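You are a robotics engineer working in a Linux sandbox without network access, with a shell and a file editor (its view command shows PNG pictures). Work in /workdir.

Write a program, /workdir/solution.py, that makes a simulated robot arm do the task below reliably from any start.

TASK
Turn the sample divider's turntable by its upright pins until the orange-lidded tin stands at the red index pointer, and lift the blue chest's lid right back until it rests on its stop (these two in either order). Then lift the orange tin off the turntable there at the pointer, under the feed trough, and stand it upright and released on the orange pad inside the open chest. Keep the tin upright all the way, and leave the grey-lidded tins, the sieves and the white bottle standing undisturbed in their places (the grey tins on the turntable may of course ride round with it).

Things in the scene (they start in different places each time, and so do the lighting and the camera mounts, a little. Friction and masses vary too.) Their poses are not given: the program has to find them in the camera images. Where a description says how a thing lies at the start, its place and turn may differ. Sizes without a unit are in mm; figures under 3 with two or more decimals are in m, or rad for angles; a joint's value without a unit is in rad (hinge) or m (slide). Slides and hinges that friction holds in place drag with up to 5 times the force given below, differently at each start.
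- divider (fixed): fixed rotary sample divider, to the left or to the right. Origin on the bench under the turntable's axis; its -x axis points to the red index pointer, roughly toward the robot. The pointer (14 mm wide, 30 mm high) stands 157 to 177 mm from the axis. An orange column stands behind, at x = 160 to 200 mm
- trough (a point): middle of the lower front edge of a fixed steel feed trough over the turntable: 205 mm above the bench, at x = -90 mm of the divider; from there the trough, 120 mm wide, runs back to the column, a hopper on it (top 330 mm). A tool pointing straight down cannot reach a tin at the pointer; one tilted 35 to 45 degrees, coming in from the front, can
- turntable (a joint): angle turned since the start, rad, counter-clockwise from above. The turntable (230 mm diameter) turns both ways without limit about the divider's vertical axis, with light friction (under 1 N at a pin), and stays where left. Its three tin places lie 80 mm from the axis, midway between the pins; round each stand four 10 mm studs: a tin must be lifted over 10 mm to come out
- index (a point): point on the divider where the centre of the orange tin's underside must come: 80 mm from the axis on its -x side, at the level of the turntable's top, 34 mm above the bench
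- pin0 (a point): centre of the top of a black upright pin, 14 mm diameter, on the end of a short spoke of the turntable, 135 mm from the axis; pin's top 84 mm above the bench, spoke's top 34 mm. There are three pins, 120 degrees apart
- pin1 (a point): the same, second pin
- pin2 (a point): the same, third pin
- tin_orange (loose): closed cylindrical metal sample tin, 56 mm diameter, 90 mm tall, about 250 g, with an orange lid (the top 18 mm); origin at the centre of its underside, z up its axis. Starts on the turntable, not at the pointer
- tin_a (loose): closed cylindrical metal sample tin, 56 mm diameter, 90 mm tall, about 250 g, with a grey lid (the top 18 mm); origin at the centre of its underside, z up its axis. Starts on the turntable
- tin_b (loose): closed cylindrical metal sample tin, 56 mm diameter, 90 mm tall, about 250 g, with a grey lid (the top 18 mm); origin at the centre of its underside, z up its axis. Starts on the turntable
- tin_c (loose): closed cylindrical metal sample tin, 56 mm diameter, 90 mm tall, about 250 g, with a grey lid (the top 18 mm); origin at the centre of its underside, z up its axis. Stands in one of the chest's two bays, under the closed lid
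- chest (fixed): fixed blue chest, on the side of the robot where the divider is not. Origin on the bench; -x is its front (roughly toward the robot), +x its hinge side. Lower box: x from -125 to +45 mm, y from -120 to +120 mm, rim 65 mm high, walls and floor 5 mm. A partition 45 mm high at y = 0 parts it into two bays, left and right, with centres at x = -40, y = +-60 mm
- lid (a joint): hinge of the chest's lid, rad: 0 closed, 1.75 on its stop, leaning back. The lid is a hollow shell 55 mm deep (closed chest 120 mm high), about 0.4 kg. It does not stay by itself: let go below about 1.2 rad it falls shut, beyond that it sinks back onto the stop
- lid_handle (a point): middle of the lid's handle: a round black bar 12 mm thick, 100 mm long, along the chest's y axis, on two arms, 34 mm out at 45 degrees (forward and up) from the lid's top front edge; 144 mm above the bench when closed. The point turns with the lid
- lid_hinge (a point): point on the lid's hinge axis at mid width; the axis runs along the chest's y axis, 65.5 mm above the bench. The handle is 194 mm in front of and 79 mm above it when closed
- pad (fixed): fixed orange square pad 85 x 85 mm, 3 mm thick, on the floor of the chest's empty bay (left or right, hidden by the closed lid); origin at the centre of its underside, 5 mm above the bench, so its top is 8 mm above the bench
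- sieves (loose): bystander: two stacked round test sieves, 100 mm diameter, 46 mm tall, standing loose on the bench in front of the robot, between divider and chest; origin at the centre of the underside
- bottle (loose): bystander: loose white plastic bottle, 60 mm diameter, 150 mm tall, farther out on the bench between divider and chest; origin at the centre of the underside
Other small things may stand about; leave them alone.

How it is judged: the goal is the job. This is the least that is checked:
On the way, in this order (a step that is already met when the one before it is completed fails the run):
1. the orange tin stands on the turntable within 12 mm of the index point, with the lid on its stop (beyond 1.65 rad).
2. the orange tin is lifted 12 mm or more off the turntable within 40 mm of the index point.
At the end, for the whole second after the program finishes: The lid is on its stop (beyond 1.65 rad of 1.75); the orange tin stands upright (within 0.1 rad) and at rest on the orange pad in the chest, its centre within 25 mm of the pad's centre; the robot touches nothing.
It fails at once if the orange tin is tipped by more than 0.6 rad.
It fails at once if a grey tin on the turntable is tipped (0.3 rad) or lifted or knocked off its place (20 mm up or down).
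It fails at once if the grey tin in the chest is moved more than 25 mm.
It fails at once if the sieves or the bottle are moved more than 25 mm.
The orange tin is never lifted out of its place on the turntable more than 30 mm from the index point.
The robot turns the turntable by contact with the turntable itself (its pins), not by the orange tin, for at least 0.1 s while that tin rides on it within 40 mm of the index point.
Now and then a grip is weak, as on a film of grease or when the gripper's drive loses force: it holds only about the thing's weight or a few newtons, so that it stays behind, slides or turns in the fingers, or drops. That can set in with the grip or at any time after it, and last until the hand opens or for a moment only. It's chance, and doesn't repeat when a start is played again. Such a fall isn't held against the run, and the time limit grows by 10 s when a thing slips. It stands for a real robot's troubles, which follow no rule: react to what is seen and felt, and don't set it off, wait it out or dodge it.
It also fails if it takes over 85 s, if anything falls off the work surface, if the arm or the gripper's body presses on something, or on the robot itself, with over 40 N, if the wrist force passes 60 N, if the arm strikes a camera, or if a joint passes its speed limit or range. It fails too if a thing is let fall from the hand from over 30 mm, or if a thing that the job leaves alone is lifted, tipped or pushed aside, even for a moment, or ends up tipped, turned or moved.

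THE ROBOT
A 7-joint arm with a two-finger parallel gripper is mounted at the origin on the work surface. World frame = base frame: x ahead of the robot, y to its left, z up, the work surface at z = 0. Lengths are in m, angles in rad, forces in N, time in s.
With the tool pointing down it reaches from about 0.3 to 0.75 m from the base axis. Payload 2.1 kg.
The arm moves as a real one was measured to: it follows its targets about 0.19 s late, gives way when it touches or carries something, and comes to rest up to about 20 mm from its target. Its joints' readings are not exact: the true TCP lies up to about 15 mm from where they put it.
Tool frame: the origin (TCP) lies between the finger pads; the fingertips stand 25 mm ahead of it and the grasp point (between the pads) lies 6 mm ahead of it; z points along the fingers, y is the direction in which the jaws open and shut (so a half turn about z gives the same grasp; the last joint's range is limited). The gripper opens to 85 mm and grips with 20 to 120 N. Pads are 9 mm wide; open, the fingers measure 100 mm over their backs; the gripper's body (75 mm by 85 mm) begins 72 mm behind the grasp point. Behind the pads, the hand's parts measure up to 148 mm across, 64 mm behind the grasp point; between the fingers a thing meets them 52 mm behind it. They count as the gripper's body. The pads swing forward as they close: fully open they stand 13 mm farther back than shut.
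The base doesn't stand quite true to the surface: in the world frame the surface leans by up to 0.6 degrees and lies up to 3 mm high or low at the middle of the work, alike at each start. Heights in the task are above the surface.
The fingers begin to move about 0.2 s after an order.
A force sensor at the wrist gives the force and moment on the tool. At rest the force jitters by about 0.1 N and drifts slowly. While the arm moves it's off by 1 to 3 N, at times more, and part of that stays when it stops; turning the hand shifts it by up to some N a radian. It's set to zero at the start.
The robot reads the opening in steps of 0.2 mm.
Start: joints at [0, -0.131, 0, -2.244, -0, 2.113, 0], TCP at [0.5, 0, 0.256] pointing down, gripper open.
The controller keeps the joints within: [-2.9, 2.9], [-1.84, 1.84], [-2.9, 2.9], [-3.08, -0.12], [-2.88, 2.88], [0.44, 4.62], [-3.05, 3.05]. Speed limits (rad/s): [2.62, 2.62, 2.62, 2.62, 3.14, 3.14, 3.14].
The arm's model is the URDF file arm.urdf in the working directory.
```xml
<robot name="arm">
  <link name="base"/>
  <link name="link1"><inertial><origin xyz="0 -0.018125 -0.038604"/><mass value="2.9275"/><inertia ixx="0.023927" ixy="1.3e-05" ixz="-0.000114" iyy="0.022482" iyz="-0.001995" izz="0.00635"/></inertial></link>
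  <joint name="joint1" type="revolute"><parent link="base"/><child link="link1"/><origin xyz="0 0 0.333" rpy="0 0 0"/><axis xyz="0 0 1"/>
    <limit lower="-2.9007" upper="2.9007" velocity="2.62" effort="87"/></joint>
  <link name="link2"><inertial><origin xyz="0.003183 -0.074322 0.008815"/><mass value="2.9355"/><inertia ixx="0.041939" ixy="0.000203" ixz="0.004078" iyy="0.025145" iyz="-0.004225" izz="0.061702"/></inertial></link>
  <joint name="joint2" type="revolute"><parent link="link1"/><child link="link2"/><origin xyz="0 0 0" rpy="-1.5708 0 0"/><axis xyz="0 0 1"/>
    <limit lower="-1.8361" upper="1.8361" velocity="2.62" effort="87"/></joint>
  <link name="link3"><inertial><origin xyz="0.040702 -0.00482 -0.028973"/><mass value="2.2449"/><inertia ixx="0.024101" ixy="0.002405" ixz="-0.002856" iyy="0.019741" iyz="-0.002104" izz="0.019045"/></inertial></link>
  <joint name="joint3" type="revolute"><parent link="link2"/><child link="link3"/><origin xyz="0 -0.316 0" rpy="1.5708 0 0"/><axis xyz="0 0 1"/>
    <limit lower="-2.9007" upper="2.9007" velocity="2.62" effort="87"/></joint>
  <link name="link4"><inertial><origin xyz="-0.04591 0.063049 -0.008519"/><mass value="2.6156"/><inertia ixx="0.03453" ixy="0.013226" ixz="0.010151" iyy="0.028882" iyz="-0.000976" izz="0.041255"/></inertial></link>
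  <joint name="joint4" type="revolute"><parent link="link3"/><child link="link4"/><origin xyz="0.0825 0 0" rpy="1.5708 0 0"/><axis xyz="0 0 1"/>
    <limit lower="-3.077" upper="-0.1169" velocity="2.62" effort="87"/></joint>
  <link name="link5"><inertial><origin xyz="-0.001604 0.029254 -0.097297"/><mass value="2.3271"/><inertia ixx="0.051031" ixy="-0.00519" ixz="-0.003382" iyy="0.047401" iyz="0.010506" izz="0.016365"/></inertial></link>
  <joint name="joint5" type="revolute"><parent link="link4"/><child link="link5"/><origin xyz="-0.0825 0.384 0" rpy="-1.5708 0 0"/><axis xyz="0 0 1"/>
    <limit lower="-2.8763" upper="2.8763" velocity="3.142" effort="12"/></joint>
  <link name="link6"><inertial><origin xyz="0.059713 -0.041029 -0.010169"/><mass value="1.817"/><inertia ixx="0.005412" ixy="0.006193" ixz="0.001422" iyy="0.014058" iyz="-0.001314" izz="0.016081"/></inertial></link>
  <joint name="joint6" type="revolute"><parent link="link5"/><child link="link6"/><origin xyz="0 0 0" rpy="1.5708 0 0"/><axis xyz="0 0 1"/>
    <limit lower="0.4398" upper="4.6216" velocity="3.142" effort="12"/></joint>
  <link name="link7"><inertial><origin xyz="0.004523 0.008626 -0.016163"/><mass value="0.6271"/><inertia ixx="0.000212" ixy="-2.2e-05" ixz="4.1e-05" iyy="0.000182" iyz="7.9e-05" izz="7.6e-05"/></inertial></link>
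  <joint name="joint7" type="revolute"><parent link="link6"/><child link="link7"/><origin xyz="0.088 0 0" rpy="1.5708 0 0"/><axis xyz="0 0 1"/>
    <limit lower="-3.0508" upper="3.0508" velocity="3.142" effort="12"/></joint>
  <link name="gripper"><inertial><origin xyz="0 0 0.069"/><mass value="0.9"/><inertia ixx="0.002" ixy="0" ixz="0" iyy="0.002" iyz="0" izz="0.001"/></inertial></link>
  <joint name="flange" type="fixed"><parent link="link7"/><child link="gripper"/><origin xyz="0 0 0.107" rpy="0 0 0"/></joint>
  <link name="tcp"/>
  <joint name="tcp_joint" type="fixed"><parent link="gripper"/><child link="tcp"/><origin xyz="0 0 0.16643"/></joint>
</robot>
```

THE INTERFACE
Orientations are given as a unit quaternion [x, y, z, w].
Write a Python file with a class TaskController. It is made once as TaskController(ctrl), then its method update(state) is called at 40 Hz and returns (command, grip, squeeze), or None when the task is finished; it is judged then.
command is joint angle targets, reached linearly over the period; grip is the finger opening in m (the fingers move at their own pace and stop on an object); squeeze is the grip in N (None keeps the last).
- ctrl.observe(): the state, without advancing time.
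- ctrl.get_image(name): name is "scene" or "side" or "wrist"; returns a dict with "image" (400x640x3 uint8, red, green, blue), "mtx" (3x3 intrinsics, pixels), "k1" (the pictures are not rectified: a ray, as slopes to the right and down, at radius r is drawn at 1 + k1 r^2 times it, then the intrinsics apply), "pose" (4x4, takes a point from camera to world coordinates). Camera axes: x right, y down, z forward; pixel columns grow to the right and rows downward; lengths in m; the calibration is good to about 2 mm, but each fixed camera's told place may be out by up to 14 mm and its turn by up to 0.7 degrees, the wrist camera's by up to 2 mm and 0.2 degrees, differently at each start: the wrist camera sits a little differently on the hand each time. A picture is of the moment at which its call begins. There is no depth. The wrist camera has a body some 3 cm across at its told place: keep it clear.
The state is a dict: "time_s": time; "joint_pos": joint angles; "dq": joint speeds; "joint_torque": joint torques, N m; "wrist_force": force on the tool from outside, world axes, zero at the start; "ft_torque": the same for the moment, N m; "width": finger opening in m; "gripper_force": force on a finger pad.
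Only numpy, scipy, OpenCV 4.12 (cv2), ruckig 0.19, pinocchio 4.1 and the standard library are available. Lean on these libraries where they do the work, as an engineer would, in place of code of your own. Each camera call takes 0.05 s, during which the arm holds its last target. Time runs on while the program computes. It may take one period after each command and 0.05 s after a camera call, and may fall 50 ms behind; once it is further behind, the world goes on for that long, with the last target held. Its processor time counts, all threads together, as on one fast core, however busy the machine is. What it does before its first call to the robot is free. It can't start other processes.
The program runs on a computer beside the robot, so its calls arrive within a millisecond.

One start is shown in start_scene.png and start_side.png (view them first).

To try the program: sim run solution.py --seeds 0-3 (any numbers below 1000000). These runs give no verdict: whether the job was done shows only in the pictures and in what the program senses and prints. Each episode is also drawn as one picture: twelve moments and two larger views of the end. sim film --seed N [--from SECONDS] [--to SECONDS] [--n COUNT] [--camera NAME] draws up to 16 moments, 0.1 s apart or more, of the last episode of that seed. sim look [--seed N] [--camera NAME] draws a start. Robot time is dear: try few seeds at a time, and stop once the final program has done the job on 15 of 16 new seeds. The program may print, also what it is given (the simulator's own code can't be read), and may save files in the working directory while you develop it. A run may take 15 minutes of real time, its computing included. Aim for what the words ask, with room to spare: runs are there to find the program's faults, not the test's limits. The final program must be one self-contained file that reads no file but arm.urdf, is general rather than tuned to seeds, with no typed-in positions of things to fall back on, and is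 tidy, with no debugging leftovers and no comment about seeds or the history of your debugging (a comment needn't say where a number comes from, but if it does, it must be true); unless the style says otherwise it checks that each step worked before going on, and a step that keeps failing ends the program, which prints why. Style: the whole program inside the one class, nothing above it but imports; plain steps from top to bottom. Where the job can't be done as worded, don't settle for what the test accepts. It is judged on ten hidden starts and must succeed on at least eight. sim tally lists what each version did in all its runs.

View /workdir/start_scene.png

View /workdir/start_side.png

```bash
cd /workdir; ls -la; sim --help; nproc; python3 -c "import matplotlib; print(matplotlib.__version__)"; python3 -V
```

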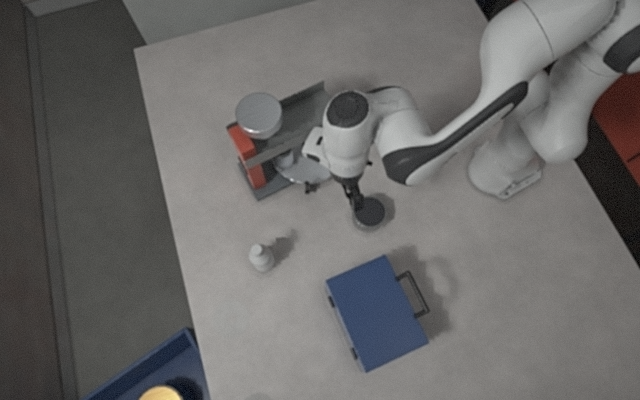

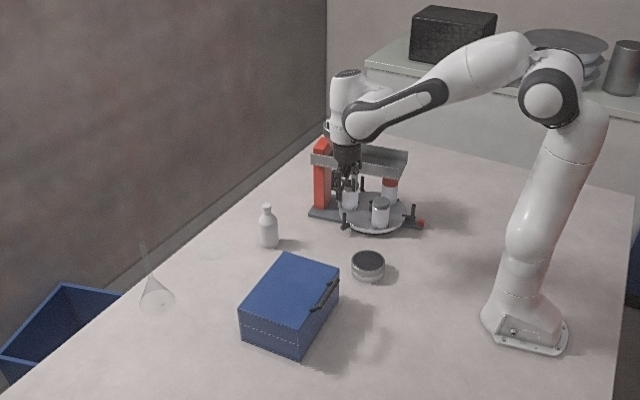

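```text
total 676
drwxr-xr-x  3 agent agent   4096 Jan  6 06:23 .
drwxr-xr-x 23 root  root    4096 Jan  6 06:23 ..
-rw-r--r--  1 agent agent   3549 Jan  1  1970 arm.urdf
drwxr-xr-x  2 agent agent   4096 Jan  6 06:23 pics
-rw-r--r--  1 agent agent 336753 Jan  1  1970 start_scene.png
-rw-r--r--  1 agent agent 331995 Jan  1  1970 start_side.png
usage: sim [-h] {run,look,film,tally} ...

positional arguments:
  {run,look,film,tally}

options:
  -h, --help            show this help message and exit
4
Python 3.13.15
Traceback (most recent call last):
  File "<string>", line 1, in <module>
    import matplotlib; print(matplotlib.__version__)
    ^^^^^^^^^^^^^^^^^
ModuleNotFoundError: No module named 'matplotlib'
```

```bash
cd /workdir; sim run --help; sim look --help; sim film --help; ls pics; for s in 1 2 3 4 5 6; do sim look --seed $s; done; sim look --seed 1 --camera wrist; ls pics; pip list 2>/dev/null
```

```text
usage: sim run [-h] [--seeds SEEDS] [--film] program

positional arguments:
  program

options:
  -h, --help     show this help message and exit
  --seeds SEEDS
  --film
usage: sim look [-h] [--seed SEED] [--camera CAMERA]

options:
  -h, --help       show this help message and exit
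  --seed SEED
  --camera CAMERA
usage: sim film [-h] [--seed SEED] [--from START] [--to STOP] [--n N]
                [--camera CAMERA]

options:
  -h, --help       show this help message and exit
  --seed SEED
  --from START
  --to STOP
  --n N
  --camera CAMERA
picture: /workdir/pics/look_1.png
picture: /workdir/pics/look_2.png
picture: /workdir/pics/look_3.png
picture: /workdir/pics/look_4.png
picture: /workdir/pics/look_5.png
picture: /workdir/pics/look_6.png
picture: /workdir/pics/look_7.png
look_1.png
look_2.png
look_3.png
look_4.png
look_5.png
look_6.png
look_7.png
```

```bash
cd /workdir; python3 -c "
import cv2,numpy as np
ims=[cv2.imread(f'pics/look_{i}.png') for i in range(1,8)]
print([i.shape for i in ims])
"
```

View /workdir/pics/look_1.png

View /workdir/pics/look_7.png

```text
[(400, 640, 3), (400, 640, 3), (400, 640, 3), (400, 640, 3), (400, 640, 3), (400, 640, 3), (400, 640, 3)]
```

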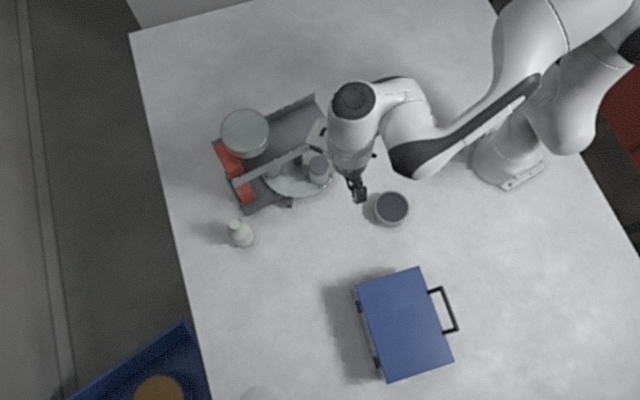

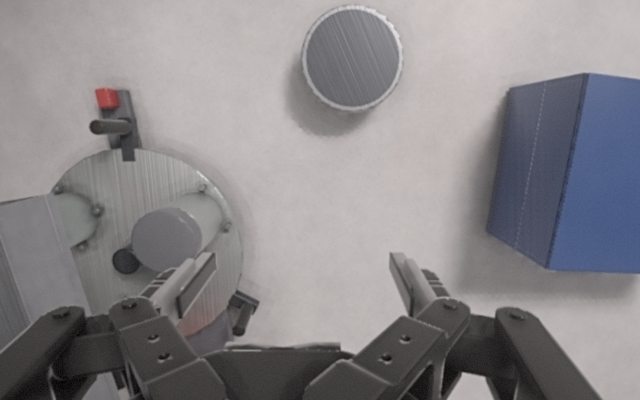

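```bash
cd /workdir; mkdir -p dev; cat > dev/grab.py <<'E'
import numpy as np, pickle, os, time
class TaskController:
    def __init__(s, ctrl):
        s.c=ctrl
        d={n:ctrl.get_image(n) for n in ('scene','side','wrist')}
        d['state']=ctrl.observe()
        np.set_printoptions(precision=4,suppress=True)
        print(d['state'])
        for n in ('scene','side','wrist'): print(n,d[n]['mtx'],d[n]['k1'],d[n]['pose'],list(d[n]))
        pickle.dump(d,open('/workdir/dev/g_%d.pkl'%time.time_ns(),'wb'))
    def update(s,st): return None
E
sim run dev/grab.py --seeds 0-1; ls dev pics
python3 -c "
import cv2,numpy as np
ims=[cv2.imread(f'pics/look_{i}.png') for i in range(1,7)]
cv2.imwrite('dev/m.png',np.vstack([np.hstack(ims[i:i+2]) for i in (0,2,4)]))
"
```

View /workdir/dev/m.png

```text
seed 0: ran (1.45 s)
  peaks (forces smoothed over 0.04 s; joint_speed as a share of its limit): {'wrist_N': 0.03, 'joint_speed': 0.0}
  printed:
    {'time_s': 0.15, 'joint_pos': array([-0.    , -0.1228,  0.    , -2.2429, -0.    ,  2.1128,  0.    ]), 'dq': array([-0.0007,  0.    ,  0.0002,  0.0002,  0.001 ,  0.001 , -0.0001]), 'joint_torque': array([  0.212 , -27.7056,   0.097 ,  23.714 ,   0.6792,   2.5189,
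            -0.1048]), 'wrist_force': array([ 0.0154,  0.0584, -0.0417]), 'ft_torque': array([ 0.002 , -0.01  , -0.0033]), 'gripper_force': 0.0, 'width': 0.085456}
    scene [[414.2164   0.     319.6208]
     [  0.     414.2164 201.7956]
     [  0.       0.       1.    ]] -0.03111606713306451 [[-0.9573  0.2695 -0.1047  0.6664]
     [ 0.289   0.9022 -0.3201  0.3422]
     [ 0.0082 -0.3366 -0.9416  1.1921]
     [ 0.      0.      0.      1.    ]] ['image', 'mtx', 'k1', 'pose']
    side [[513.2992   0.     324.5506]
     [  0.     513.2992 207.0172]
     [  0.       0.       1.    ]] -0.03128805169208893 [[-0.868  -0.2992  0.3962 -0.0476]
     [-0.496   0.4876 -0.7185  1.087 ]
     [ 0.0218 -0.8202 -0.5717  1.0105]
     [ 0.      0.      0.      1.    ]] ['image', 'mtx', 'k1', 'pose']
    wrist [[344.6255   0.     325.7573]
     [  0.     344.6255 201.4539]
     [  0.       0.       1.    ]] -0.05348492119353496 [[-0.0001  0.9713  0.2377  0.4321]
     [ 1.      0.0001 -0.0002  0.0096]
     [-0.0002  0.2377 -0.9713  0.3992]
     [ 0.      0.      0.      1.    ]] ['image', 'mtx', 'k1', 'pose']
seed 1: ran (1.45 s)
  peaks (forces smoothed over 0.04 s; joint_speed as a share of its limit): {'wrist_N': 0.03, 'joint_speed': 0.0}
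  printed:
    {'time_s': 0.15, 'joint_pos': array([-0.    , -0.1228, -0.    , -2.2429, -0.    ,  2.1127,  0.    ]), 'dq': array([-0.0002, -0.0007, -0.0005,  0.0007, -0.0004,  0.0003,  0.0006]), 'joint_torque': array([  0.2133, -27.6965,   0.1282,  23.6821,   0.6979,   2.5189,
            -0.0819]), 'wrist_force': array([0.0453, 0.0225, 0.0013]), 'ft_torque': array([-0.0046,  0.0049, -0.0101]), 'gripper_force': 0.0, 'width': 0.085456}
    scene [[414.2164   0.     319.6208]
     [  0.     414.2164 201.7956]
     [  0.       0.       1.    ]] -0.03111606713306451 [[-0.9478  0.3024 -0.1015  0.6727]
     [ 0.319   0.8974 -0.3049  0.3227]
     [-0.0011 -0.3214 -0.9469  1.1462]
     [ 0.      0.      0.      1.    ]] ['image', 'mtx', 'k1', 'pose']
    side [[513.2992   0.     324.5506]
     [  0.     513.2992 207.0172]
     [  0.       0.       1.    ]] -0.03128805169208893 [[-0.8826 -0.2602  0.3917 -0.0478]
     [-0.4701  0.5093 -0.7209  1.1006]
     [-0.0119 -0.8203 -0.5718  1.0258]
     [ 0.      0.      0.      1.    ]] ['image', 'mtx', 'k1', 'pose']
    wrist [[344.6255   0.     325.7573]
     [  0.     344.6255 201.4539]
     [  0.       0.       1.    ]] -0.05348492119353496 [[-0.0001  0.9713  0.2377  0.4321]
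     [ 1.      0.0001 -0.0002  0.0096]
     [-0.0002  0.2377 -0.9713  0.3992]
     [ 0.      0.      0.      1.    ]] ['image', 'mtx', 'k1', 'pose']
2 run
dev:
g_1799216676530930143.pkl
g_1799216678148822081.pkl
grab.py

pics:
look_1.png
look_2.png
look_3.png
look_4.png
look_5.png
look_6.png
look_7.png
```

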